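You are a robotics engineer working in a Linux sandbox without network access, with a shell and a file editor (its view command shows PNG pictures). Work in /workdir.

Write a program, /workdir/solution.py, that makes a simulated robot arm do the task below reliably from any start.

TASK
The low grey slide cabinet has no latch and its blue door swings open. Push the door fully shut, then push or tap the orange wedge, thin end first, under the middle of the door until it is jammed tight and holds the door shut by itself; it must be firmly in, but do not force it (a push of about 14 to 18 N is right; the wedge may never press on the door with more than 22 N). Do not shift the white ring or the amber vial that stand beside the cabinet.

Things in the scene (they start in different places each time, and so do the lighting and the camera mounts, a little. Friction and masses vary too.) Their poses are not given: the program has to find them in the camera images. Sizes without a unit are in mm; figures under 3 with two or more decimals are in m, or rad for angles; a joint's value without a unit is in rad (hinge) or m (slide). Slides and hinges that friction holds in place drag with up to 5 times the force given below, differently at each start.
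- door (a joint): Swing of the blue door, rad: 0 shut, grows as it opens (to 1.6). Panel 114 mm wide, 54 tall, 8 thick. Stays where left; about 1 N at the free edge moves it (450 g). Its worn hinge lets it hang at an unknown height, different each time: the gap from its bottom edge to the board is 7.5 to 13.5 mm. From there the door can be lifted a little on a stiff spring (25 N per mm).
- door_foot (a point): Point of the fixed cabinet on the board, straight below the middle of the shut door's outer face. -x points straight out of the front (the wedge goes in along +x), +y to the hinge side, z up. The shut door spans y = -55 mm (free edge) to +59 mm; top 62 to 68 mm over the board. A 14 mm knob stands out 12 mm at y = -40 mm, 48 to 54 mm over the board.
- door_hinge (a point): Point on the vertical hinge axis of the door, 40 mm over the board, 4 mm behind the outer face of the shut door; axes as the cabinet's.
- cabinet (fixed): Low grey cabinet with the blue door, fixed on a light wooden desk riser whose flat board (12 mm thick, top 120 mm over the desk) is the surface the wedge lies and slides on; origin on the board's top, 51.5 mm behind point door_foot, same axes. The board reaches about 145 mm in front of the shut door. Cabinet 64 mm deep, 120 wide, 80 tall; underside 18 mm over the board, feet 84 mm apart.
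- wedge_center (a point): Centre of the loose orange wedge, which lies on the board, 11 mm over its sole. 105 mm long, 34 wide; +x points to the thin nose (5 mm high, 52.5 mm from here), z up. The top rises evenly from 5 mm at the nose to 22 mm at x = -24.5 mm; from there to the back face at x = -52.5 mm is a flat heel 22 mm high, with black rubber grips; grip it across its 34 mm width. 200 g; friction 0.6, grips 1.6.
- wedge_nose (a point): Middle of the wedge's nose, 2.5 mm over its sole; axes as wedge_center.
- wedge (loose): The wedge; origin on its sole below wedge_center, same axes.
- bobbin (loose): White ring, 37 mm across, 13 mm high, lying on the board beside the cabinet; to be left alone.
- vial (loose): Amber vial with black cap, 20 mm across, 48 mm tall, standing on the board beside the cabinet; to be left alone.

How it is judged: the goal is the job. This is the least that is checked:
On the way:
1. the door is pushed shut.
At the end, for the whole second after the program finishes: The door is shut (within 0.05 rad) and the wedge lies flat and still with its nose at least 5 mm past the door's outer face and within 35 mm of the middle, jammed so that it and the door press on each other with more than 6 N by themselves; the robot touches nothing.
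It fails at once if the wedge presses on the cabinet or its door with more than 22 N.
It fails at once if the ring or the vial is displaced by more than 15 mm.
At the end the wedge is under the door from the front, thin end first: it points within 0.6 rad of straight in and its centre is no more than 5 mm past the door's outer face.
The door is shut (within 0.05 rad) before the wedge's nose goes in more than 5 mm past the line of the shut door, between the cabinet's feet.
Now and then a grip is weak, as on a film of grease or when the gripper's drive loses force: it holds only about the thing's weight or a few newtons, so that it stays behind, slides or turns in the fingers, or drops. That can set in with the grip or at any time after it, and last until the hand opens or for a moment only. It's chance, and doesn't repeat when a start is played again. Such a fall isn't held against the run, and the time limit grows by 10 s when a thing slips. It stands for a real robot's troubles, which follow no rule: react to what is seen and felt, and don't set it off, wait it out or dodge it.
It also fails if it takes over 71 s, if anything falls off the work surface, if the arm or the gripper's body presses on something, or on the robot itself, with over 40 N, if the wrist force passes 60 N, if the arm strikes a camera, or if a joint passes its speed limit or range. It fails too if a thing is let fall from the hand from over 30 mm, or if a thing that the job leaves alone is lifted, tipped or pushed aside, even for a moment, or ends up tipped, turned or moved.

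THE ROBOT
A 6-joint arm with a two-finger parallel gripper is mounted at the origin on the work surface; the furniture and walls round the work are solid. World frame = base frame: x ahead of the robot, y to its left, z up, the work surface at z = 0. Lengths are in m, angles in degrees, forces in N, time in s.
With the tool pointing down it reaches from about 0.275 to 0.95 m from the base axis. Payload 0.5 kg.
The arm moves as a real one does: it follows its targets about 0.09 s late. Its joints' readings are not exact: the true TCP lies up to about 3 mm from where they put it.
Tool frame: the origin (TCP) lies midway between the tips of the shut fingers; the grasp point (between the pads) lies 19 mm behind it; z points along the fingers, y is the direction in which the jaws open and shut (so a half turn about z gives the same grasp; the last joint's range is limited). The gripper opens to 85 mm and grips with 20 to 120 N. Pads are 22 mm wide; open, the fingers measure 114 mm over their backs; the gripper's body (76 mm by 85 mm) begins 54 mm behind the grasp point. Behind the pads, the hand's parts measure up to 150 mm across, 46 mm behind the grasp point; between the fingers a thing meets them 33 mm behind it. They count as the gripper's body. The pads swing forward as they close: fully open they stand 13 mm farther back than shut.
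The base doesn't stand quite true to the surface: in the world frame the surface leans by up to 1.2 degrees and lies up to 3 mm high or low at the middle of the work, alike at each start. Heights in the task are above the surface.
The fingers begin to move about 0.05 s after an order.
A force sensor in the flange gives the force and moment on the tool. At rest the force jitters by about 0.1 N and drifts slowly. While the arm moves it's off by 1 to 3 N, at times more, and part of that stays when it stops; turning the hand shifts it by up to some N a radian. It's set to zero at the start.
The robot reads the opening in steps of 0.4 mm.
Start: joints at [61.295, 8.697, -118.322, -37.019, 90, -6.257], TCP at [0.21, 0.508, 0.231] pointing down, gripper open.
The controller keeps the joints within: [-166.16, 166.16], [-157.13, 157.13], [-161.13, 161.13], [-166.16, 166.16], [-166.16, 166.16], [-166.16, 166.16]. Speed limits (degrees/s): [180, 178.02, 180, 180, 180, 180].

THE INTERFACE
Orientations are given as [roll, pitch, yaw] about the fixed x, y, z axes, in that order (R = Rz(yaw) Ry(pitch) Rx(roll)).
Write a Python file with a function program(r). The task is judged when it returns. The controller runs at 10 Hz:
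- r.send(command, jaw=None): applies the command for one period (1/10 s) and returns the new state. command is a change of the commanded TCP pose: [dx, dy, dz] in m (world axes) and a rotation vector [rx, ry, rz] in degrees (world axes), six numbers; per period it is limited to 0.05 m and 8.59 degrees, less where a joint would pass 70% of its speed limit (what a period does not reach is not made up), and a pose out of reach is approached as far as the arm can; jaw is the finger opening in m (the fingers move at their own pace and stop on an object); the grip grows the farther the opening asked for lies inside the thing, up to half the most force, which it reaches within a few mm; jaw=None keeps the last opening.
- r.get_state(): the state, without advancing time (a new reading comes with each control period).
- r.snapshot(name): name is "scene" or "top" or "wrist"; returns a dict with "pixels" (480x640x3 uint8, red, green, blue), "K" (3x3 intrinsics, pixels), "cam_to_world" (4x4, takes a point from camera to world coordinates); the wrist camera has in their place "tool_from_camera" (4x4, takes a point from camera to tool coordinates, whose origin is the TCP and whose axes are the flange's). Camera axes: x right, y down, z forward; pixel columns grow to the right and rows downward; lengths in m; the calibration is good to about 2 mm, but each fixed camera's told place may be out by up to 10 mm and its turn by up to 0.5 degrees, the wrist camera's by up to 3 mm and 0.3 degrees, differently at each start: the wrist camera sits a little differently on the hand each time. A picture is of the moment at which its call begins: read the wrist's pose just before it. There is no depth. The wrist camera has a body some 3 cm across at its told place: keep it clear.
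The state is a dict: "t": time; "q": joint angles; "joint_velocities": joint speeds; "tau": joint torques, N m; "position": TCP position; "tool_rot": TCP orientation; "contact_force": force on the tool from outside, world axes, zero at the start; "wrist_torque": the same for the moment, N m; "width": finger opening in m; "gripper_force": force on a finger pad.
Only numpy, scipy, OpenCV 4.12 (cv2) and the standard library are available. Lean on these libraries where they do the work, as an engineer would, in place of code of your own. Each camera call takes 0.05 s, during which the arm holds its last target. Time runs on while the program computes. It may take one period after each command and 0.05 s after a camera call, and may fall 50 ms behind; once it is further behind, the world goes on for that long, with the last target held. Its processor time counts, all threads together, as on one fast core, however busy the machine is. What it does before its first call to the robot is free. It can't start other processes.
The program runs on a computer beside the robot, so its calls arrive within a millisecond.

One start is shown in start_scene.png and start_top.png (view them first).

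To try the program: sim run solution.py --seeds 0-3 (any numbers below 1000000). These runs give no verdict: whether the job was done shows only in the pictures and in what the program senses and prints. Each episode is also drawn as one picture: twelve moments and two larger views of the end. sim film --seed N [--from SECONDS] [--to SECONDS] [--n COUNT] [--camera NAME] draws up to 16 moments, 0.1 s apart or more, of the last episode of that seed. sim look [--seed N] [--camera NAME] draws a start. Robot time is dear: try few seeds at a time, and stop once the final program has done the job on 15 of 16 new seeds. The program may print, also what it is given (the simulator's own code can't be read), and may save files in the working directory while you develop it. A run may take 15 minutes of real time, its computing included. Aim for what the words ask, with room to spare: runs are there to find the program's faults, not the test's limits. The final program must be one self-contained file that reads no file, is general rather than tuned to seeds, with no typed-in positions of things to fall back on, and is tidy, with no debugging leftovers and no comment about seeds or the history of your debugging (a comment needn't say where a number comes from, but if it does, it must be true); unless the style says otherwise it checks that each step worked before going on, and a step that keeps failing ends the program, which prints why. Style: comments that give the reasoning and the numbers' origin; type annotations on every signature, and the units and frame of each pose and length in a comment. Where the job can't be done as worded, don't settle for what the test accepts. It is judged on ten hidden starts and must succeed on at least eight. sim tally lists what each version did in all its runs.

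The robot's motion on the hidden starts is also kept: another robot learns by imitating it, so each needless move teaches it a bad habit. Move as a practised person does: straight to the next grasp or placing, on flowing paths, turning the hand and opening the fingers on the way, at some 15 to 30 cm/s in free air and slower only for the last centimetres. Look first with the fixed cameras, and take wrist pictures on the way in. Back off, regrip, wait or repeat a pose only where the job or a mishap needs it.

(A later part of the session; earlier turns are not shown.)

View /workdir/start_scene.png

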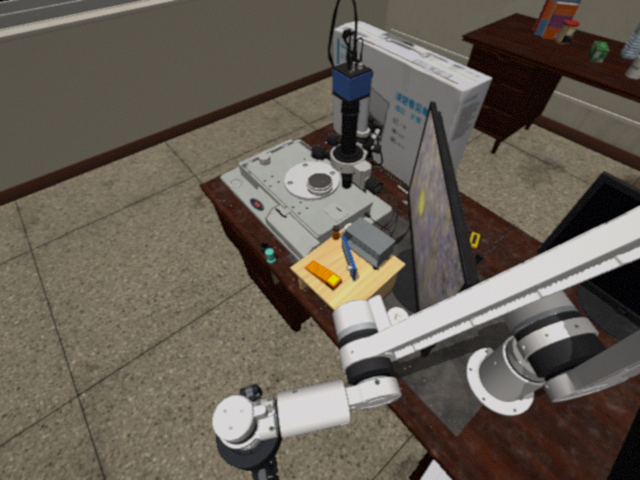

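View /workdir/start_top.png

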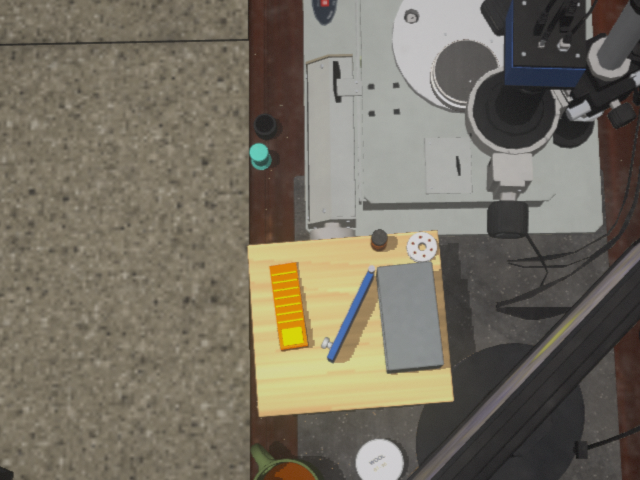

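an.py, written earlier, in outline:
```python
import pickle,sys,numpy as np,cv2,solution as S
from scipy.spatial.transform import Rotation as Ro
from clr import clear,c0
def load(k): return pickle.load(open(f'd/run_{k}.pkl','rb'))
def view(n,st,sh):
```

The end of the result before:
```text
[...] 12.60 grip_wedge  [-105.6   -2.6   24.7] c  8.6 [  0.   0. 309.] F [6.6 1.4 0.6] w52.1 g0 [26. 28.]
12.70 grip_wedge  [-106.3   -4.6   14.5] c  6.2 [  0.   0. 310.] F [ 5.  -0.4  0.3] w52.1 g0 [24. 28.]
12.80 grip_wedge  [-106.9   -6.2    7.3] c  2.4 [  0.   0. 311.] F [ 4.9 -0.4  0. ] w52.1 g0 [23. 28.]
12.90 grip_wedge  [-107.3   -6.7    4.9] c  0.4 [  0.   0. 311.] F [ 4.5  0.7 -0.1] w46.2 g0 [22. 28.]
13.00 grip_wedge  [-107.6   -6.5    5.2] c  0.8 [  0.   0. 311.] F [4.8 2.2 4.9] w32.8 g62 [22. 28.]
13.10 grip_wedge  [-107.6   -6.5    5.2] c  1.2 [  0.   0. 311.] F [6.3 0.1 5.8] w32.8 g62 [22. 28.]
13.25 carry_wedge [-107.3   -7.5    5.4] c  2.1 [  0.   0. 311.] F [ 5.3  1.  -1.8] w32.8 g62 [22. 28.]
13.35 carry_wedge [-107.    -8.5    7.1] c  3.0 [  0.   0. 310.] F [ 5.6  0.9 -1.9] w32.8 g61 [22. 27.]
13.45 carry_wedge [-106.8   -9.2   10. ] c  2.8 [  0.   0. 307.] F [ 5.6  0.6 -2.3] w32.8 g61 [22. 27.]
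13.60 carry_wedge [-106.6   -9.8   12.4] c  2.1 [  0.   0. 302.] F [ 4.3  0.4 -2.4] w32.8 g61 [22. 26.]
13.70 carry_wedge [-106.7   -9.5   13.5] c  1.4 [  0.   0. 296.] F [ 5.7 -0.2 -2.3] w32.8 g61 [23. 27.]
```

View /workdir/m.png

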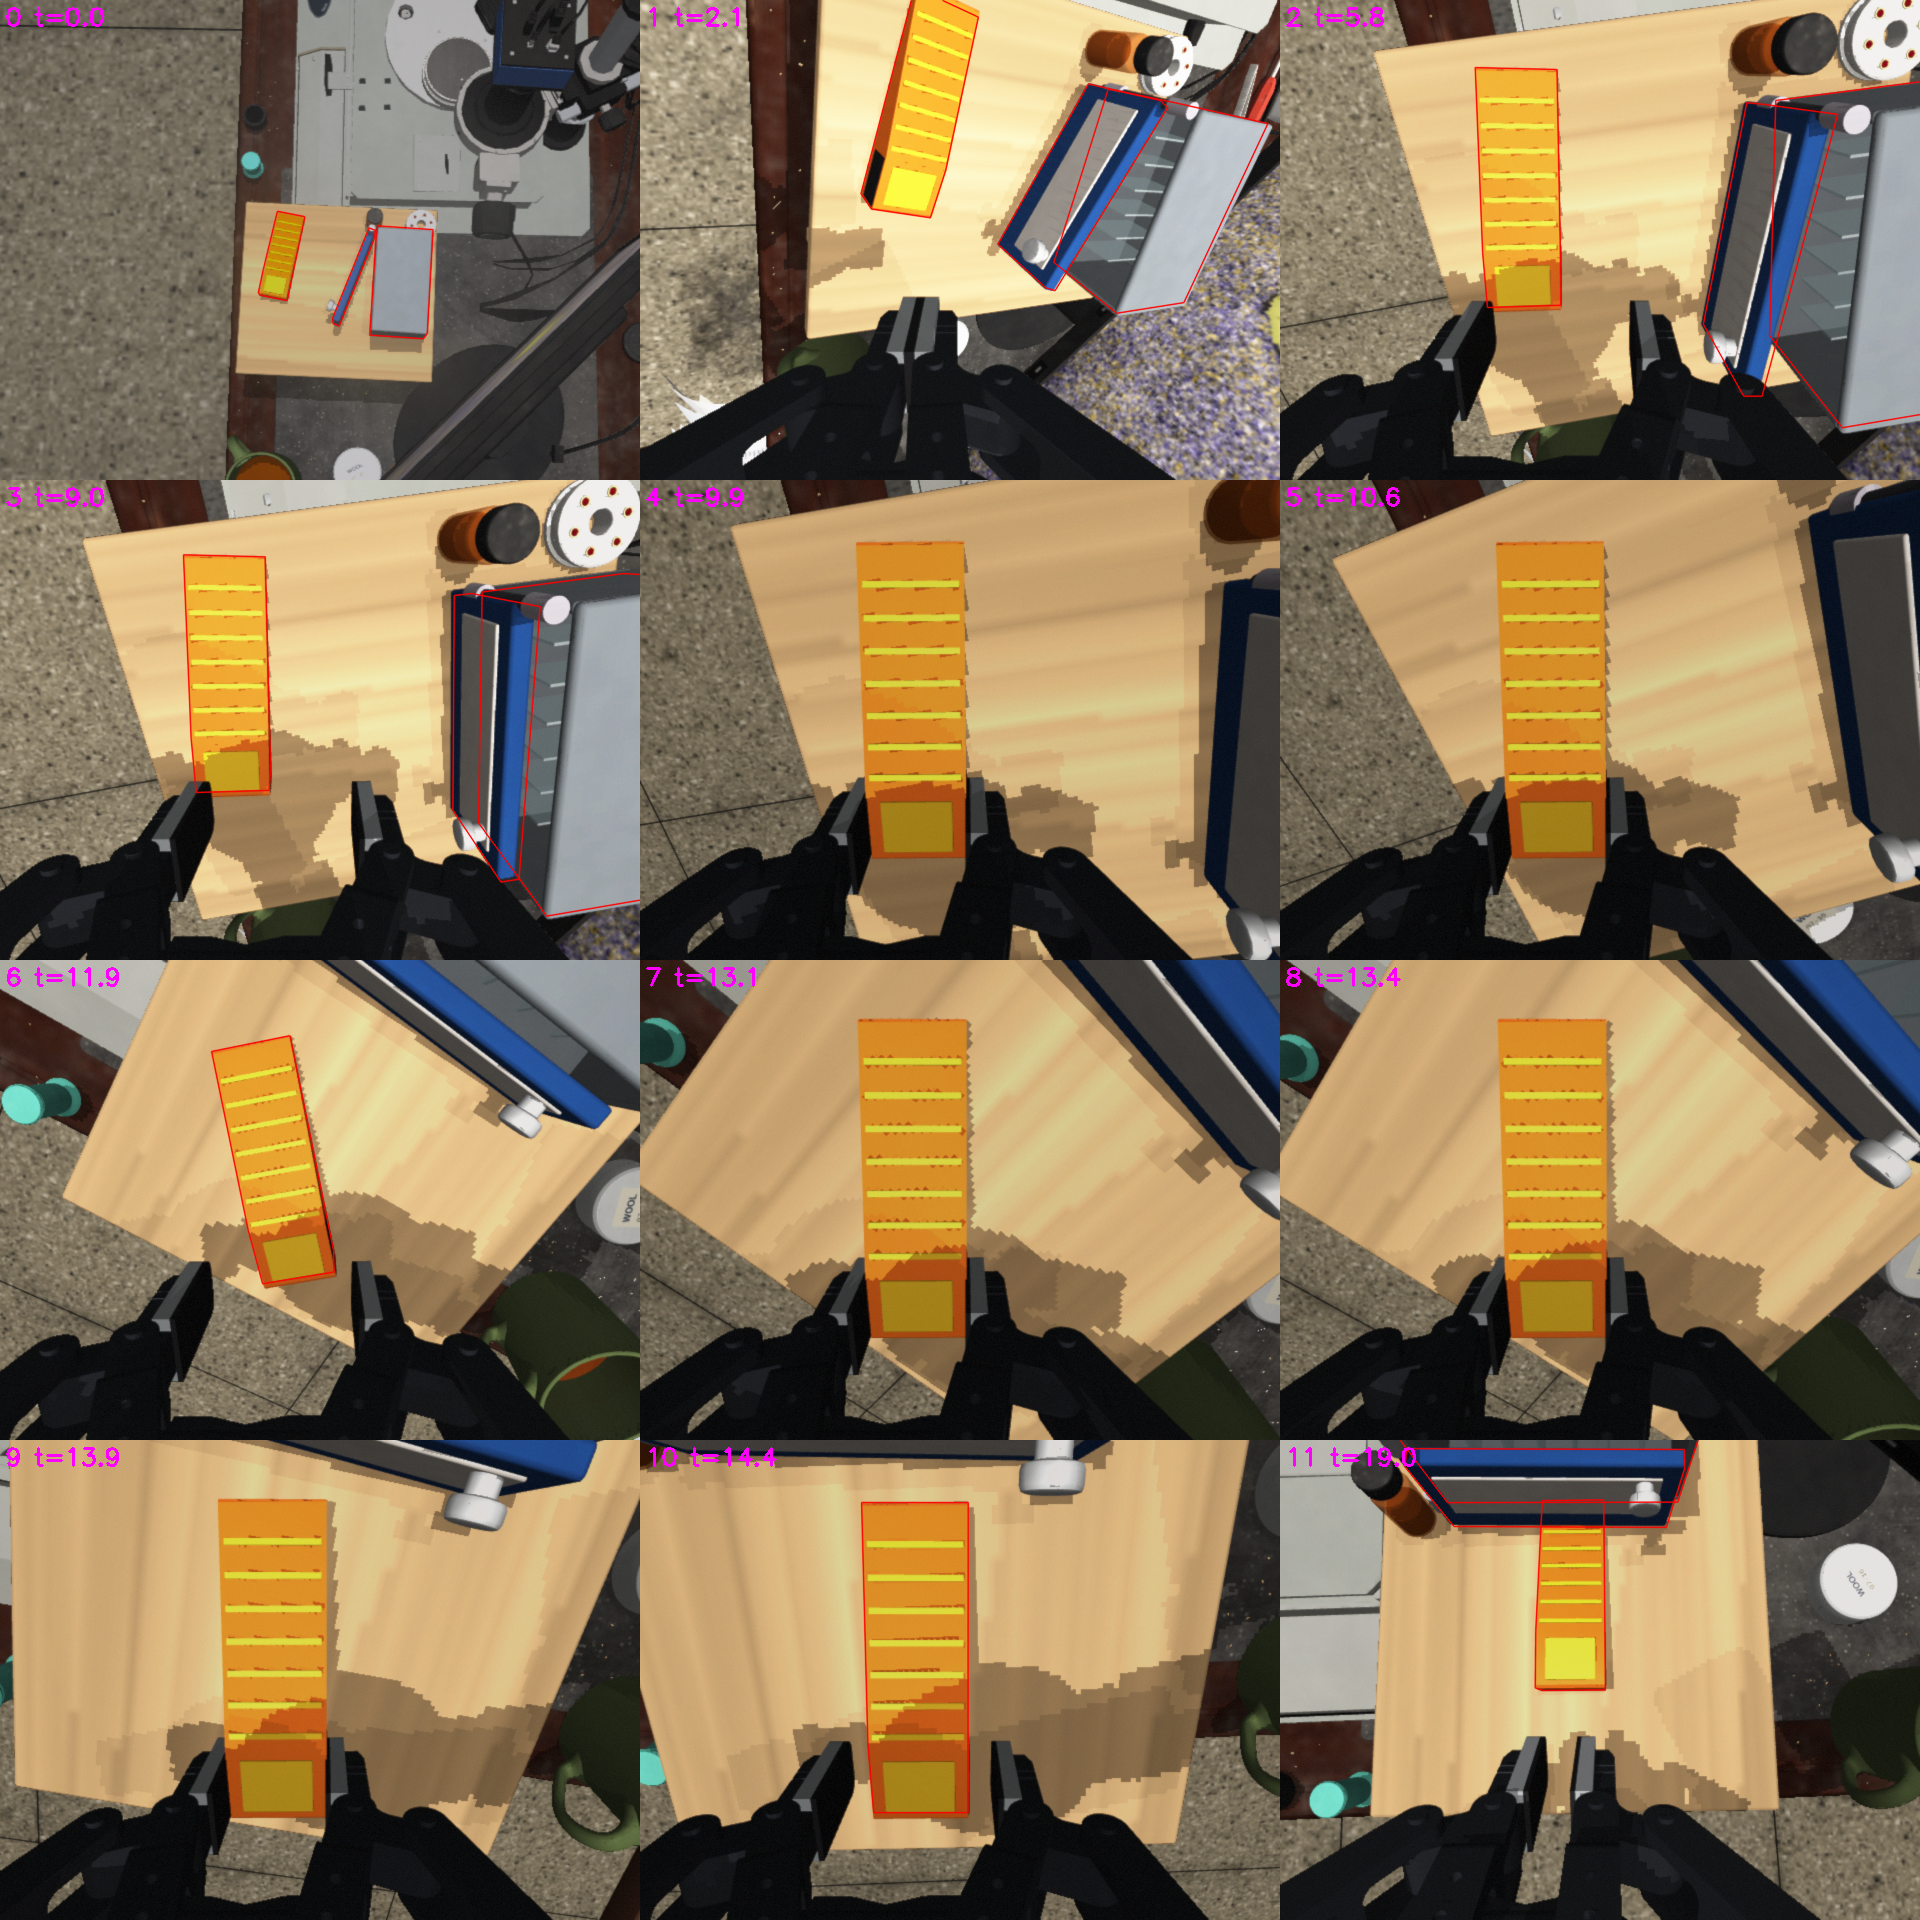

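```bash
cd /workdir; cat > t7.py <<'E'
from an import *
import glob
m=[]
for f in glob.glob('d/start_*'):
    v=view('top',None,pickle.load(open(f,'rb'))['top']);w=S.find_wedge(v)
    e=v.project(S.to_world(w+[0,0,.012,0],[[S.HEEL_X,0,0],[-S.HEEL_X,0,0]]));a,b=(cv2.getRectSubPix(v.hue,(9,9),tuple(x)).mean() for x in e);m.append(round(float(a-b),1))
print(sorted(m))
for k in [2,4,5,*range(20,29)]:
    log,shots,fits=load(k);fit={f[0] for f in fits};ref=None;o=[]
    for i,sh in enumerate(shots):
        if i in fit or sh[1]['width']>.04 or sh[1]['width']<.03: ref=None;continue
        v=view(*sh);M=cv2.fillConvexPoly(np.zeros_like(v.orange),cv2.convexHull(v.wedge_outline()),1)
        if ref is None: ref=M
        else: o.append((int(S.opened(M!=ref,7).sum()),int(S.opened(M!=ref,4).sum()),int((M!=ref).sum())))
    print(k,o)
E
python3 t7.py; python3 an.py 5 "carry_wedge put_down" | sed -n 11,28p; cat solution.py
```

```text
[8.3, 8.4, 8.9, 9.3, 9.4, 9.6, 9.8, 9.9, 9.9, 10.2, 10.4, 10.4, 10.6, 10.8, 10.9, 11.0, 11.1, 11.2, 11.2, 11.5, 11.5, 11.6, 11.7, 11.7]
2 [(0, 0, 154), (0, 0, 101)]
4 [(0, 0, 159), (0, 0, 191)]
5 [(0, 0, 40), (0, 0, 189)]
20 [(0, 0, 65), (0, 0, 158)]
21 [(0, 0, 176), (0, 0, 132)]
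22 [(0, 0, 66), (0, 0, 154)]
23 [(0, 0, 101), (0, 0, 234)]
24 [(0, 0, 183), (0, 0, 46)]
25 [(0, 0, 103), (0, 0, 232)]
26 [(0, 0, 59), (0, 0, 139)]
27 [(0, 0, 24), (0, 0, 26), (0, 0, 99)]
28 [(0, 0, 49), (0, 0, 71)]
 6.00 carry_wedge [-91.5 -22.8   6.7] c  1.3 [  0.   6. 355.] F [ 1.   0.1 -0.1] w33.1 g48 [15. 14.]
 6.10 carry_wedge [-91.3 -24.1   7.3] c  1.4 [  0.   6. 355.] F [ 0.6 -0.9 -1.4] w33.9 g12 [16. 14.]
 6.20 put_down    [-91.4 -24.4   9. ] c  0.7 [  0.   6. 355.] F [ 0.6 -0.4 -1.4] w33.9 g11 [16. 14.]
 6.30 put_down    [-91.7 -24.2  10.3] c  0.0 [  0.   6. 354.] F [ 1.5 -0.5 -1.5] w33.9 g11 [16. 14.]
 6.40 put_down    [-91.9 -23.6  10.9] c  2.0 [  0.   6. 354.] F [ 1.6 -1.6 -1.2] w33.9 g10 [16. 14.]
 6.50 put_down    [-92.3 -22.8  11.2] c  2.0 [  0.   6. 354.] F [ 1.8 -1.7 -1.3] w33.9 g10 [16. 14.]
 6.60 put_down    [-92.7 -21.6  10.3] c  1.8 [  0.   6. 354.] F [ 3.1 -1.9  0.8] w33.9 g11 [16. 15.]
 7.60 carry_wedge [-92.2 -23.3   8.6] c  1.3 [  0.   6. 354.] F [ 0.9 -0.9 -1.2] w32.8 g61 [16. 15.]
 7.70 carry_wedge [-92.1 -23.7   9.9] c  1.5 [  0.   6. 354.] F [ 0.6 -0.9 -2.2] w32.8 g61 [16. 14.]
 7.80 carry_wedge [-92.3 -24.2  11.3] c  1.6 [  0.   6. 353.] F [ 1.  -1.4 -1.6] w32.8 g61 [16. 14.]
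 7.90 carry_wedge [-92.7 -24.7  12.4] c  1.7 [  0.   6. 351.] F [ 1.9 -2.1 -2. ] w32.8 g61 [16. 14.]
 8.00 carry_wedge [-93.6 -25.1  13.3] c  1.9 [  0.   6. 349.] F [ 1.2 -1.  -1.3] w32.8 g61 [16. 13.]
 8.10 carry_wedge [-95.2 -24.6  14.6] c  2.0 [  0.   6. 345.] F [ 1.5 -0.4 -0.1] w32.8 g61 [17. 14.]
 8.20 carry_wedge [-97.  -24.3  15.5] c  2.2 [  0.   6. 340.] F [ 1.3 -1.1 -1.3] w32.8 g61 [17. 14.]
 8.35 carry_wedge [-98.8 -23.2  16.6] c  2.4 [  0.   6. 333.] F [ 0.7 -1.8 -1.6] w32.8 g61 [17. 14.]
 8.45 carry_wedge [-100.6  -21.3   18. ] c  2.6 [  0.   6. 327.] F [ 2.3 -0.6 -2.3] w32.8 g61 [17. 14.]
 8.55 carry_wedge [-102.8  -18.6   20.1] c  2.7 [  0.   6. 319.] F [ 0.4 -1.2 -2.4] w32.8 g61 [17. 13.]
 8.65 carry_wedge [-105.3  -15.4   21.9] c  2.8 [  0.   6. 311.] F [ 1.3 -1.7 -1.7] w32.8 g61 [17. 13.]
"""Shut the slide cabinet's door and jam it with the wedge.

1. The top camera finds cabinet, door and wedge; wrist pictures on the way refine them.
2. The shut fingers push the door along its arc until they feel the stop.
3. The wedge is gripped by its heel, turned, and set down facing the middle of the door.
4. The fingertips push it home from behind. Lying free, it stays flat on the board, and
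   the wrist sensor reads the push itself.

Units: m, rad, N, s. Poses are in the world (base) frame unless a comment says otherwise.
A "place" is [x, y, z, yaw] of a thing's frame on the board. A hand "pose" is the TCP's
[x, y, z, roll, pitch, yaw], roll counted from pointing straight down: positive pitch leans
the hand towards its heading (yaw), negative roll leans it to the left of that.
"""
from dataclasses import dataclass
from itertools import product
from typing import Any, Callable, Iterator, Optional, Sequence

import cv2
import numpy as np
from scipy.interpolate import BPoly
from scipy.ndimage import uniform_filter1d
from scipy.optimize import least_squares
from scipy.spatial.transform import Rotation

cv2.setNumThreads(1)
Array = np.ndarray

# Sizes from the task sheet, m.
BOARD_Z = 0.120                     # board's top over the desk
WEDGE_HALF = 0.0525                 # wedge's centre to its nose or back face
WEDGE_WIDTH = 0.034
HEEL_X = -0.0385                    # middle of the flat heel, wedge frame
WEDGE = np.array([(x, y, z) for y in (-WEDGE_WIDTH / 2, WEDGE_WIDTH / 2) for x, z in
                  [(-WEDGE_HALF, 0), (WEDGE_HALF, 0), (WEDGE_HALF, 0.005),
                   (-0.0245, 0.022), (-WEDGE_HALF, 0.022)]])     # corners, wedge frame
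DOOR_GAP = 0.0105                   # middle of the 7.5 to 13.5 mm gap under the door
# The wedge rises 17 mm in 77 from a 5 mm nose, so it meets the door's bottom edge with its
# nose between 11.3 and 38.5 mm past the door's face.
FIRST_BITE, LAST_BITE = 0.0113, 0.0385
# Cabinet frame: origin at door_foot, +x into the cabinet, +y to the hinge side. The hinge's
# y and the body's front (9.5 mm behind the door's face) were measured in wrist pictures.
HINGE = np.array([0.004, 0.060, 0.0])
BODY = np.array(list(product((0.0095, 0.0735), (-0.060, 0.060), (0.018, 0.080))))
PANEL = np.array(list(product((-0.004, 0.004), (-0.115, -0.001), (0.0, 0.054))))  # from hinge

# The cell's keep-out zone. The forearm and the wrist motor pass close to the desk's monitor.
# From its triangulated edges and a slow touch with the arm: at working height they meet it
# when the wrist centre's distance along the screen's normal falls to MONITOR_LIMIT.
MONITOR_NORMAL = np.array([0.72, 0.69, 0.0])
MONITOR_LIMIT = 0.438
MONITOR_MARGIN = 0.012
WRIST_BACK = 0.213                  # TCP to wrist centre, fitted to the joint readings

BLUE = np.array([-0.5, -0.5, 1.0])  # weights of red, green and blue that bring out the door
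ORANGE = np.array([1.0, 0.0, -1.0])  # and the wedge
EDGE_FALL = 0.10                    # least fall of such a colour that counts as an edge

PERIOD = 0.1                        # s per command
FAST, NEAR = 0.28, 0.18             # top speeds in free air and among the things, m/s
ACCELERATION = 0.5                  # m/s^2
TURN_RATE = np.radians(82)          # rad/s, under the controller's 86 deg/s
TURN_ACCELERATION = np.radians(250)  # rad/s^2
ATTEMPTS = 5                        # tries at a step before the program gives up

JAW_OPEN = 0.052                    # 9 mm of room on each side of the heel
JAW_GRIP = 0.026                    # far enough inside the heel for the full grip
JAW_PUSH = 0.012                    # two fingertips on the back face keep the wedge square
GRIP_Z = 0.004                      # TCP over the board: the pads cover most of the heel
HOVER_Z = 0.050                     # TCP over the board, clear of the 22 mm heel
LIFT = 0.016                        # control points of the carry, which peaks at 10 mm

POKE_RADIUS = 0.068                 # from the hinge; the knob begins at 93 mm
POKE_Z = 0.042                      # TCP over the board: on the panel, above the wedge
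POKE_TIP = 0.009                    # TCP to the leaning fingertip's edge that meets the door
POKE_LEAN = np.radians([-30, 10])    # roll, pitch: keeps the arm off the monitor
DOOR_STOP_FORCE = 13.0              # hinge drag is at most 5 N * 114 / 68 = 8.4 N
DOOR_SHUT = 0.04                    # rad, inside the task's 0.05

PUSH_LEAN = np.radians(-25)         # pitch: leaning back keeps the arm off the monitor
PUSH_Z = 0.010                      # TCP over the board: tip corners at 5 and 15 mm
PUSH_TIP = 0.010                    # TCP to the tips' leading edge: 11 mm * cos(25 deg)
JAM_FORCE = 16.3                    # the task asks for 14 to 18 N
SLIDE_FORCE = 1.2                   # the wedge sliding freely: 0.6 * 200 g


class Failure(Exception):
    """A step that could not be completed; the message says why."""


# ---------------------------------------------------------------- geometry

def wrap(angle: float) -> float:
    """The same angle within +-pi."""
    return (angle + np.pi) % (2 * np.pi) - np.pi


def turn(yaw: float) -> Array:
    """Rotation matrix about z."""
    c, s = np.cos(yaw), np.sin(yaw)
    return np.array([[c, -s, 0.0], [s, c, 0.0], [0.0, 0.0, 1.0]])


def to_world(place: Array, points: Any) -> Array:
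    """Points given in the frame of a place, in the world frame."""
    return np.asarray(points) @ turn(place[3]).T + place[:3]


def to_local(place: Array, points: Array) -> Array:
    """World points in the frame of a place."""
    return (points - place[:3]) @ turn(place[3])


def hand_at(place: Array, point: Any, roll: float = 0.0, pitch: float = 0.0,
            yaw: float = 0.0) -> Array:
    """Hand pose from a TCP point and a heading that are given in the frame of a place."""
    return np.r_[to_world(place, point), roll, pitch, wrap(place[3] + yaw)]


def raised(pose: Array, height: float) -> Array:
    """The same hand pose, higher up."""
    return pose + [0.0, 0.0, height, 0.0, 0.0, 0.0]


def orientation(pose: Array) -> Rotation:
    """The tool's rotation in a hand pose."""
    return Rotation.from_euler("xyz", pose[3:] + [np.pi, 0.0, 0.0])


def monitor_room(pose: Array) -> float:
    """Room between the arm and the monitor in a hand pose, m."""
    wrist = pose[:3] - orientation(pose).apply([0.0, 0.0, WRIST_BACK])
    return float(MONITOR_NORMAL @ wrist - MONITOR_LIMIT)


def first_clear(poses: Sequence[Array]) -> Array:
    """The first hand pose with the full margin to the monitor, or else the roomiest."""
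    pose = max(poses, key=lambda pose: min(monitor_room(pose), MONITOR_MARGIN))
    if monitor_room(pose) < 0.0:
        raise Failure("the arm cannot get there without touching the monitor")
    return pose


def door_corners(foot: Array, swing: float, gap: float) -> Array:
    """World corners of the door panel, for the cabinet's place, a swing and a gap."""
    return to_world(foot, PANEL @ turn(-swing).T + HINGE + [0.0, 0.0, gap])


# ---------------------------------------------------------------- vision

def opened(mask: Array, size: int) -> Array:
    """A mask without its parts thinner than size pixels."""
    return cv2.morphologyEx(mask.astype(np.uint8), cv2.MORPH_OPEN, np.ones((size, size), np.uint8))


def outlines(mask: Array, least_area: float) -> list[Array]:
    """Outline pixels (column, row) of each blob of a mask, largest blob first."""
    found, _ = cv2.findContours(mask, cv2.RETR_EXTERNAL, cv2.CHAIN_APPROX_NONE)
    return sorted((c[:, 0] for c in found if cv2.contourArea(c) > least_area),
                  key=cv2.contourArea, reverse=True)


def beside(mask: Array, pixels: Array) -> Array:
    """Those of the pixels that lie within three pixels of a mask."""
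    columns, rows = np.rint(pixels).astype(int).T
    return pixels[cv2.dilate(mask, np.ones((7, 7), np.uint8))[rows, columns] > 0]


def thinned(pixels: Array) -> Array:
    """At most 150 of the pixels, so that a fit takes well under a control period."""
    return pixels[::len(pixels) // 150 + 1]


def silhouette(corners: Array) -> tuple[Array, Array, Array]:
    """Convex hull of pixel corners: its vertices, edge vectors and outward unit normals."""
    hull = corners[cv2.convexHull(corners.astype(np.float32), returnPoints=False)[:, 0]]
    edges = np.roll(hull, -1, axis=0) - hull
    return hull, edges, edges[:, ::-1] * [1, -1] / np.linalg.norm(edges, axis=1, keepdims=True)


class View:
    """One picture, its camera pose and its colour masks."""

    def __init__(self, shot: dict, world_from_camera: Array, fingertip: Optional[Array] = None
                 ) -> None:
        self.pixels, self.intrinsics = shot["pixels"], np.asarray(shot["K"])
        self.rotation, self.origin = world_from_camera[:3, :3], world_from_camera[:3, 3]
        # In a wrist picture the fingers begin at the row of their tips (a world point).
        self.clear_rows = len(self.pixels) if fingertip is None else self.project(fingertip)[0, 1]
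        # Hue and saturation hold up in shadow. Measured saturations (of 255): board 70 to
        # 130, wedge over 160. Its yellow stripes can be paler, so the mask is closed over them.
        self.hue, self.sat, self.val = cv2.split(cv2.cvtColor(self.pixels, cv2.COLOR_RGB2HSV))
        warm = (self.hue >= 6) & (self.hue <= 36) & (self.val > 45)
        # Overexposed wood is as pale as the floor, but much brighter.
        vivid = (self.sat > 85) | (cv2.multiply(self.sat, self.val, scale=1 / 255) > 60)
        self.orange = cv2.morphologyEx(opened(warm & (self.sat > 150), 3), cv2.MORPH_CLOSE,
                                       np.ones((11, 11), np.uint8))
        self.wood = opened(warm & (self.hue >= 11) & (self.sat <= 150) & vivid, 3)

    def project(self, points: Array) -> Array:
        """World points to pixels."""
        rays = (points - self.origin) @ self.rotation @ self.intrinsics.T
        return rays[:, :2] / rays[:, 2:]

    def on_level(self, pixels: Array, z: float) -> Array:
        """Pixels to world points at height z."""
        rays = np.c_[pixels, np.ones(len(pixels))] @ np.linalg.inv(self.intrinsics).T
        rays = rays @ self.rotation.T
        return self.origin + rays * (z - self.origin[2]) / rays[:, 2:]

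    def bar(self, pixels: Array, z: float) -> tuple[Array, float, float]:
        """Smallest rectangle round the pixels at height z: its place, length and width."""
        (x, y), (a, b), degrees = cv2.minAreaRect(self.on_level(pixels, z)[:, :2].astype("f4"))
        yaw = np.radians(degrees if a > b else degrees + 90)
        return np.array([x, y, z, yaw]), max(a, b), min(a, b)

    def misfit(self, corners: Array, pixels: Array) -> Array:
        """How far pixels lie outside the silhouette of a convex solid (world corners), pixels."""
        hull, _, normals = silhouette(self.project(corners))
        return (pixels @ normals.T - (normals * hull).sum(axis=1)).max(axis=1)

    def wedge_outline(self) -> Optional[Array]:
        """Outline of the largest orange blob on the board; the vial is far smaller."""
        return next((c for c in outlines(self.orange, 1000)
                     if len(beside(self.wood, c)) > 0.25 * len(c)), None)

    def rim(self, corners: Array, colour: Array, reach: int) -> tuple[Array, Array]:
        """Where a colour fades most steeply across a solid's silhouette, within reach pixels.

        Returns those pixels and the fall at each. Glare from the board can wash the door out
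        to plain grey, which defeats a threshold, but it stays bluer than what lies round it.
        Dividing by the brightness hides the edges of shadows.
        """
        hull, edges, normals = silhouette(self.project(corners))
        lengths = np.linalg.norm(edges, axis=1)
        along = np.interp(np.arange(120) / 120 * lengths.sum(), np.r_[0, lengths.cumsum()],
                          np.arange(len(hull) + 1))
        side = along.astype(int)
        points = hull[side] + edges[side] * (along - side)[:, None]
        rays = points[:, None] + normals[side, None] * np.arange(-reach - 2, reach + 3)[:, None]
        rays = rays[((rays > 0) & (rays < np.array(self.hue.shape[::-1]) - 1)).all(axis=(1, 2))]
        if not len(rays):
            return np.empty((0, 2)), np.empty(0)
        rgb = cv2.remap(self.pixels, rays.astype(np.float32), None, cv2.INTER_LINEAR)
        strength = uniform_filter1d(rgb @ colour / (rgb.max(axis=2) + 20.0), 3, axis=1)
        fall = strength[:, :-4] - strength[:, 4:]
        # The centroid of the peak places the edge to a fraction of a pixel.
        near_peak = np.abs(np.arange(fall.shape[1]) - fall.argmax(axis=1)[:, None]) <= 3
< truncated lines 279-428 >
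...f.jaw)
        self.forces.append(self.state["contact_force"])

    def glide(self, route: Sequence[Array], speed: float,
              arrival: Any = 0.0) -> Iterator[float]:
        """Move on a Bezier curve whose control poses are the route, the last being the goal.

        It leaves at the present velocity, arrives at the given one (per period) and is as
        quick as the limits allow. It yields the share done after each period, so that the
        caller can look, watch the force, or leave it for a better route.
        """
        degree = len(route) + 2
        speed = max(speed, 1.2 * np.linalg.norm(self.velocity[:3]) / PERIOD)
        limits = [speed * PERIOD, TURN_RATE * PERIOD,
                  ACCELERATION * PERIOD ** 2, TURN_ACCELERATION * PERIOD ** 2]
        for steps in range(3, 80):
            control = np.array([self.pose, self.pose + self.velocity * steps / degree,
                                *route[:-1], route[-1] - arrival * steps / degree, route[-1]])
            changes = np.diff(BPoly(control[:, None], [0, steps])(np.arange(steps + 1)), axis=0)
            jumps = np.diff(changes, axis=0)
            peaks = [np.linalg.norm(part, axis=1).max() for rate in (changes, jumps)
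                     for part in (rate[:, :3], rate[:, 3:])]
            if np.all(np.less_equal(peaks, limits)):
                break
        for done, change in enumerate(changes, 1):
            self.step(change)
            yield done / steps

    def move(self, route: Sequence[Array], speed: float, arrival: Any = 0.0,
             share: float = 1.0) -> None:
        """Glide for the given share of the way's time."""
        for done in self.glide(route, speed, arrival):
            if done >= share:
                return

    def bumped(self) -> bool:
        """True on a force jump; turning the hand shifts the reading too, but slowly."""
        return bool(np.linalg.norm(self.forces[-1] - self.forces[-3:][0]) > 6.0)

    def resistance(self, direction: Array, samples: int = 1) -> float:
        """Recent force reading against a world direction, sensor offset included."""
        return float(-np.median(np.array(self.forces[-samples:]) @ direction))

    def open_jaw(self) -> None:
        """Let go with the arm still; the fingers need two periods to clear the heel."""
        self.jaw = JAW_OPEN
        self.step()
        self.step()

    def look(self, camera: str = "wrist") -> View:
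        """Take a picture."""
        state = self.robot.get_state()
        shot = self.robot.snapshot(camera)
        if camera != "wrist":
            return View(shot, np.asarray(shot["cam_to_world"]))
        tool = np.eye(4)
        tool[:3, :3] = Rotation.from_euler("xyz", state["tool_rot"], degrees=True).as_matrix()
        tool[:3, 3] = state["position"]
        # The pads are 22 mm wide; their corner on the camera's side is highest in the picture.
        return View(shot, tool @ shot["tool_from_camera"], (tool @ [0.014, 0, 0, 1])[None, :3])


# ---------------------------------------------------------------- the job

class Job:
    """The steps of the task and the latest estimates of the things."""

    def __init__(self, robot: Any) -> None:
        self.arm = Arm(robot)
        view = self.arm.look("top")
        self.wedge = find_wedge(view)
        self.cabinet = find_cabinet(view, self.wedge)

    def observe(self, door: bool = True, first: bool = False) -> None:
        """Update the wedge, and the door too, from a wrist picture; if need be, from higher up."""
        for tries_left in reversed(range(ATTEMPTS)):
            view = self.arm.look()
            try:
                wedge = find_wedge(view, self.wedge)
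                if door:
                    foot = np.r_[self.cabinet.foot[:2], wedge[2], self.cabinet.foot[3]]
                    if first:   # the top camera's error, up to some 20 mm, is common to both
                        foot[:2] += wedge[:2] - self.wedge[:2]
                    self.cabinet = find_door(view, Cabinet(foot, self.cabinet.swing))
                self.wedge = wedge
                return
            except Failure:
                if not tries_left:
                    raise
                self.arm.move([raised(self.arm.pose + self.arm.velocity, 0.025)], NEAR)

    def nose(self) -> tuple[float, float, float]:
        """The wedge's nose in the cabinet frame: depth past the door's face, offset, skew."""
        foot = self.cabinet.foot
        depth, offset, _ = to_local(foot, to_world(self.wedge, [WEDGE_HALF, 0.0, 0.0]))
        return depth, offset, wrap(self.wedge[3] - foot[3])

    # ---- the door

    def poke_pose(self, swing: float, standoff: float = 0.0) -> Array:
        """Hand pose with the fingertip a standoff before the door at a given swing.

        The hand heads along the door, as it must for the wedge next.
        """
        point = turn(-swing) @ [-HINGE[0] - POKE_TIP - standoff, -POKE_RADIUS, POKE_Z] + HINGE
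        return hand_at(self.cabinet.foot, point, *POKE_LEAN, yaw=np.pi / 2)

    def push_door(self) -> None:
        """Come in before the door and swing it until the fingers feel its stop."""
        arm, swing = self.arm, max(self.cabinet.swing, 0.1)
        arm.jaw = 0.0
        start = self.poke_pose(swing, 0.012)
        inward = self.poke_pose(swing) - start
        arm.move([start], FAST, arrival=inward * 0.5)                  # arrives at 6 cm/s
        ahead = turn(self.cabinet.foot[3])[:, 0]
        zero = arm.resistance(ahead, 3)
        # The last 6 mm cover the camera's error, and are felt for at 16 mm/s.
        creep = np.r_[ahead * 0.0016, 0.0, 0.0, 0.0]
        for _ in arm.glide([self.poke_pose(swing / 2), self.poke_pose(0.0, 0.006)], 0.07, creep):
            if arm.resistance(ahead) - zero > 2 * DOOR_STOP_FORCE:
                return
        stop = max(zero + DOOR_STOP_FORCE, arm.resistance(ahead, 5) + 7.0)   # clear of the drag
        for _ in range(15):
            if arm.resistance(ahead) > stop:
                return
            arm.step(creep)

    def shut_door(self) -> None:
        """Push the door shut; ends on the way to the wedge, having seen that it is."""
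        arm = self.arm
        arm.jaw = 0.0
        # Come in high and from the front, where the wrist camera sees door and wedge at once.
        start = self.poke_pose(self.cabinet.swing, 0.012)
        arm.move([raised(self.poke_pose(0.0, 0.16), 0.14), start], FAST, share=0.66)
        self.observe(first=True)
        for _ in range(ATTEMPTS):
            self.push_door()
            arm.velocity[:] = 0.0
            grip = self.grip_pose()
            for done in arm.glide([raised(grip, HOVER_Z + 0.03), raised(grip, HOVER_Z), grip], NEAR):
                if done > 0.25:
                    arm.jaw = JAW_OPEN
                if done >= 0.55:
                    break
            self.observe()
            if self.cabinet.swing < DOOR_SHUT:
                return
        raise Failure(f"the door stays open by {self.cabinet.swing:.2f} rad")

    # ---- bringing the wedge

    def grip_pose(self) -> Array:
        """Hand pose round the heel, leaning towards the nose no more than the monitor demands."""
        return first_clear([hand_at(self.wedge, [HEEL_X, 0.0, GRIP_Z], pitch=lean)
                            for lean in np.radians(range(0, 17, 2))])

    def set_down_pose(self, grip: Array) -> Array:
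        """Hand pose that leaves the gripped wedge facing the middle of the door.

        After the turn the grip's lean points at the monitor, so the wedge is set down short
        of the door by as much as that takes. At 55 mm its centre of mass is still 27 mm
        inside the board's edge; if even that is too near, it lands heel first, by a few degrees.
        """
        height = grip[2] - self.cabinet.foot[2] + 0.001
        return first_clear([
            hand_at(self.cabinet.foot, [HEEL_X - WEDGE_HALF - short, 0.0, height],
                    pitch=grip[4] - tilt)
            for tilt, short in product(np.radians([0, 3, 6]), np.arange(0.015, 0.056, 0.005))])

    def grip_wedge(self, grip: Array) -> bool:
        """Come down round the heel and close; True if the heel is firmly between the pads."""
        arm = self.arm
        arm.jaw = JAW_OPEN
        for _ in arm.glide([raised(grip, 0.6 * (arm.pose[2] - grip[2])), grip], 0.12):
            if arm.bumped():
                return False
        # The pads swing forward as they squeeze; rise with them, or they keep the wedge
        # pressed onto the board with some 20 N.
        arm.jaw = JAW_GRIP
        for rise in (0.0004, 0.0008, 0.0012):
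            arm.step(raised(np.zeros(6), rise))
        return self.firm()

    def between_pads(self) -> bool:
        """True if the fingers have closed on something as wide as the wedge."""
        return abs(self.arm.state["width"] - WEDGE_WIDTH) < 0.004

    def firm(self) -> bool:
        """True if the wedge is held with at least half of the usual 60 N."""
        return self.between_pads() and self.arm.state["gripper_force"] > 30.0

    def wedge_in_hand(self) -> Array:
        """The wedge's filled outline in a wrist picture; constant while the grip holds."""
        view = self.arm.look()
        outline, mask = view.wedge_outline(), np.zeros_like(view.orange)
        return mask if outline is None else cv2.fillConvexPoly(mask, cv2.convexHull(outline), 1)

    def carry_wedge(self, down: Array) -> bool:
        """Swing the wedge round just over the board; False as soon as it slips or bumps."""
        arm = self.arm
        gripped = self.wedge_in_hand()
        checks = [0.3, 0.7]
        for done in arm.glide([raised(arm.pose, LIFT), raised(down, LIFT), down], NEAR):
            if not self.firm() or (done > 0.25 and arm.bumped()):
                return done > 0.9
            if checks and done >= checks[0]:
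                checks.pop(0)
                # Light and blur move the outline by a pixel or two; 7 are about 2 mm.
                if opened(self.wedge_in_hand() != gripped, 7).sum() > 300:
                    return False
        return True

    def put_down(self, z: float) -> None:
        """After a slip: lower what is left in the hand until it rests, at most to TCP height z."""
        arm = self.arm
        arm.step(arm.velocity / 2)
        arm.step()
        up = np.array([0.0, 0.0, 1.0])
        zero = arm.resistance(-up, 2)
        while arm.pose[2] > z and arm.resistance(-up) - zero < 4.0 and self.between_pads():
            arm.step(raised(np.zeros(6), max(-0.002, z - arm.pose[2] - 1e-6)))

    def lined_up(self) -> bool:
        """True if a straight push takes the wedge under the middle of the door."""
        depth, offset, skew = self.nose()
        return -0.065 < depth < FIRST_BITE and abs(offset) < 0.010 and abs(skew) < 0.10

    def line_up_wedge(self) -> None:
        """Bring the wedge before the door, nose first; ends with the fingers open."""
        arm = self.arm
        for _ in range(ATTEMPTS):
            grip = self.grip_pose()
            if not self.grip_wedge(grip):
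                print("The grip did not take; looking again.")
            elif not self.carry_wedge(self.set_down_pose(grip)):
                print("The wedge is slipping; setting it down to look again.")
                self.put_down(grip[2])
            straddled = self.between_pads()
            arm.open_jaw()
            if not straddled:               # it may lie anywhere under the hand: look from above
                arm.move([raised(arm.pose, self.wedge[2] + HOVER_Z - arm.pose[2])], NEAR)
            self.wedge[3] = arm.pose[5]
            self.observe(door=False)
            if self.lined_up():
                return
        raise Failure("the wedge could not be lined up before the door")

    # ---- jamming it

    def push_pose(self, advance: float) -> Array:
        """Hand pose with the fingertips an advance past where the wedge's back face is now."""
        back = to_world(self.wedge, [-WEDGE_HALF, 0.0, 0.0])
        return hand_at(np.r_[back, self.cabinet.foot[3]], [advance - PUSH_TIP, 0.0, PUSH_Z],
                       pitch=PUSH_LEAN)

    def push_home(self) -> float:
        """Push the wedge in from behind until the force is right; returns that force."""
        arm = self.arm
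        ahead = turn(self.cabinet.foot[3])[:, 0]
        forward = np.r_[ahead, 0.0, 0.0, 0.0]
        depth = self.nose()[0]
        last = self.push_pose(LAST_BITE + 0.022 - depth)
        # Briskly while the door cannot bite yet. The wedge then slides freely, which gives
        # the sensor's offset in just this posture and direction of motion.
        search = 0.0016
        for _ in arm.glide([self.push_pose(FIRST_BITE - 0.007 - depth)], 0.06, forward * search):
            if arm.bumped():
                raise Failure("the wedge met something before it was under the door")
        zero = arm.resistance(ahead, 5) - SLIDE_FORCE
        # Once it bites, the force rises by 1 to 2 N per mm commanded (measured). The arm lags
        # by a period, so each step makes up only about a third of what is missing.
        while (last - arm.pose) @ forward > 0.0:
            force = arm.resistance(ahead, 2) - zero
            if force > JAM_FORCE:
                return force
            missing = JAM_FORCE - (arm.resistance(ahead) - zero)
            arm.step(forward * np.clip(missing * 0.0002, 0.0003, search))
        raise Failure("the wedge went all the way in without jamming")

    def jam_wedge(self) -> None:
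        """Get behind the wedge, push it home, draw back and check the result."""
        arm = self.arm
        behind = self.push_pose(-0.012)
        level = behind.copy()
        level[2] = max(behind[2], arm.pose[2])
        for done in arm.glide([level, behind], NEAR):
            if done > 0.7:                  # by now the fingers are past the back face
                arm.jaw = JAW_PUSH
        force = self.push_home()
        arm.velocity[:] = 0.0
        # Straight back first: rising with the load still on would lever the heel up.
        back = arm.pose - np.r_[turn(self.cabinet.foot[3])[:, 0] * 0.025, 0.0, 0.0, 0.0]
        arm.move([back, back, raised(back, HOVER_Z)], NEAR)
        self.observe()
        depth, offset, skew = self.nose()
        print(f"Pushed with {force:.1f} N: nose {depth * 1e3:.0f} mm in, {offset * 1e3:.0f} mm "
              f"off the middle, skew {skew:.2f} rad, door at {self.cabinet.swing:.3f} rad.")
        if depth < 0.007 or abs(offset) > 0.025 or self.cabinet.swing > DOOR_SHUT:
            raise Failure("the wedge is not holding the door as it should")


def program(r: Any) -> None:
    """Do the task with robot r; a step that keeps failing ends it, with the reason printed."""
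    try:
        job = Job(r)
        job.shut_door()
        job.line_up_wedge()
        job.jam_wedge()
    except Failure as reason:
        print(f"Stopped: {reason}.")
```

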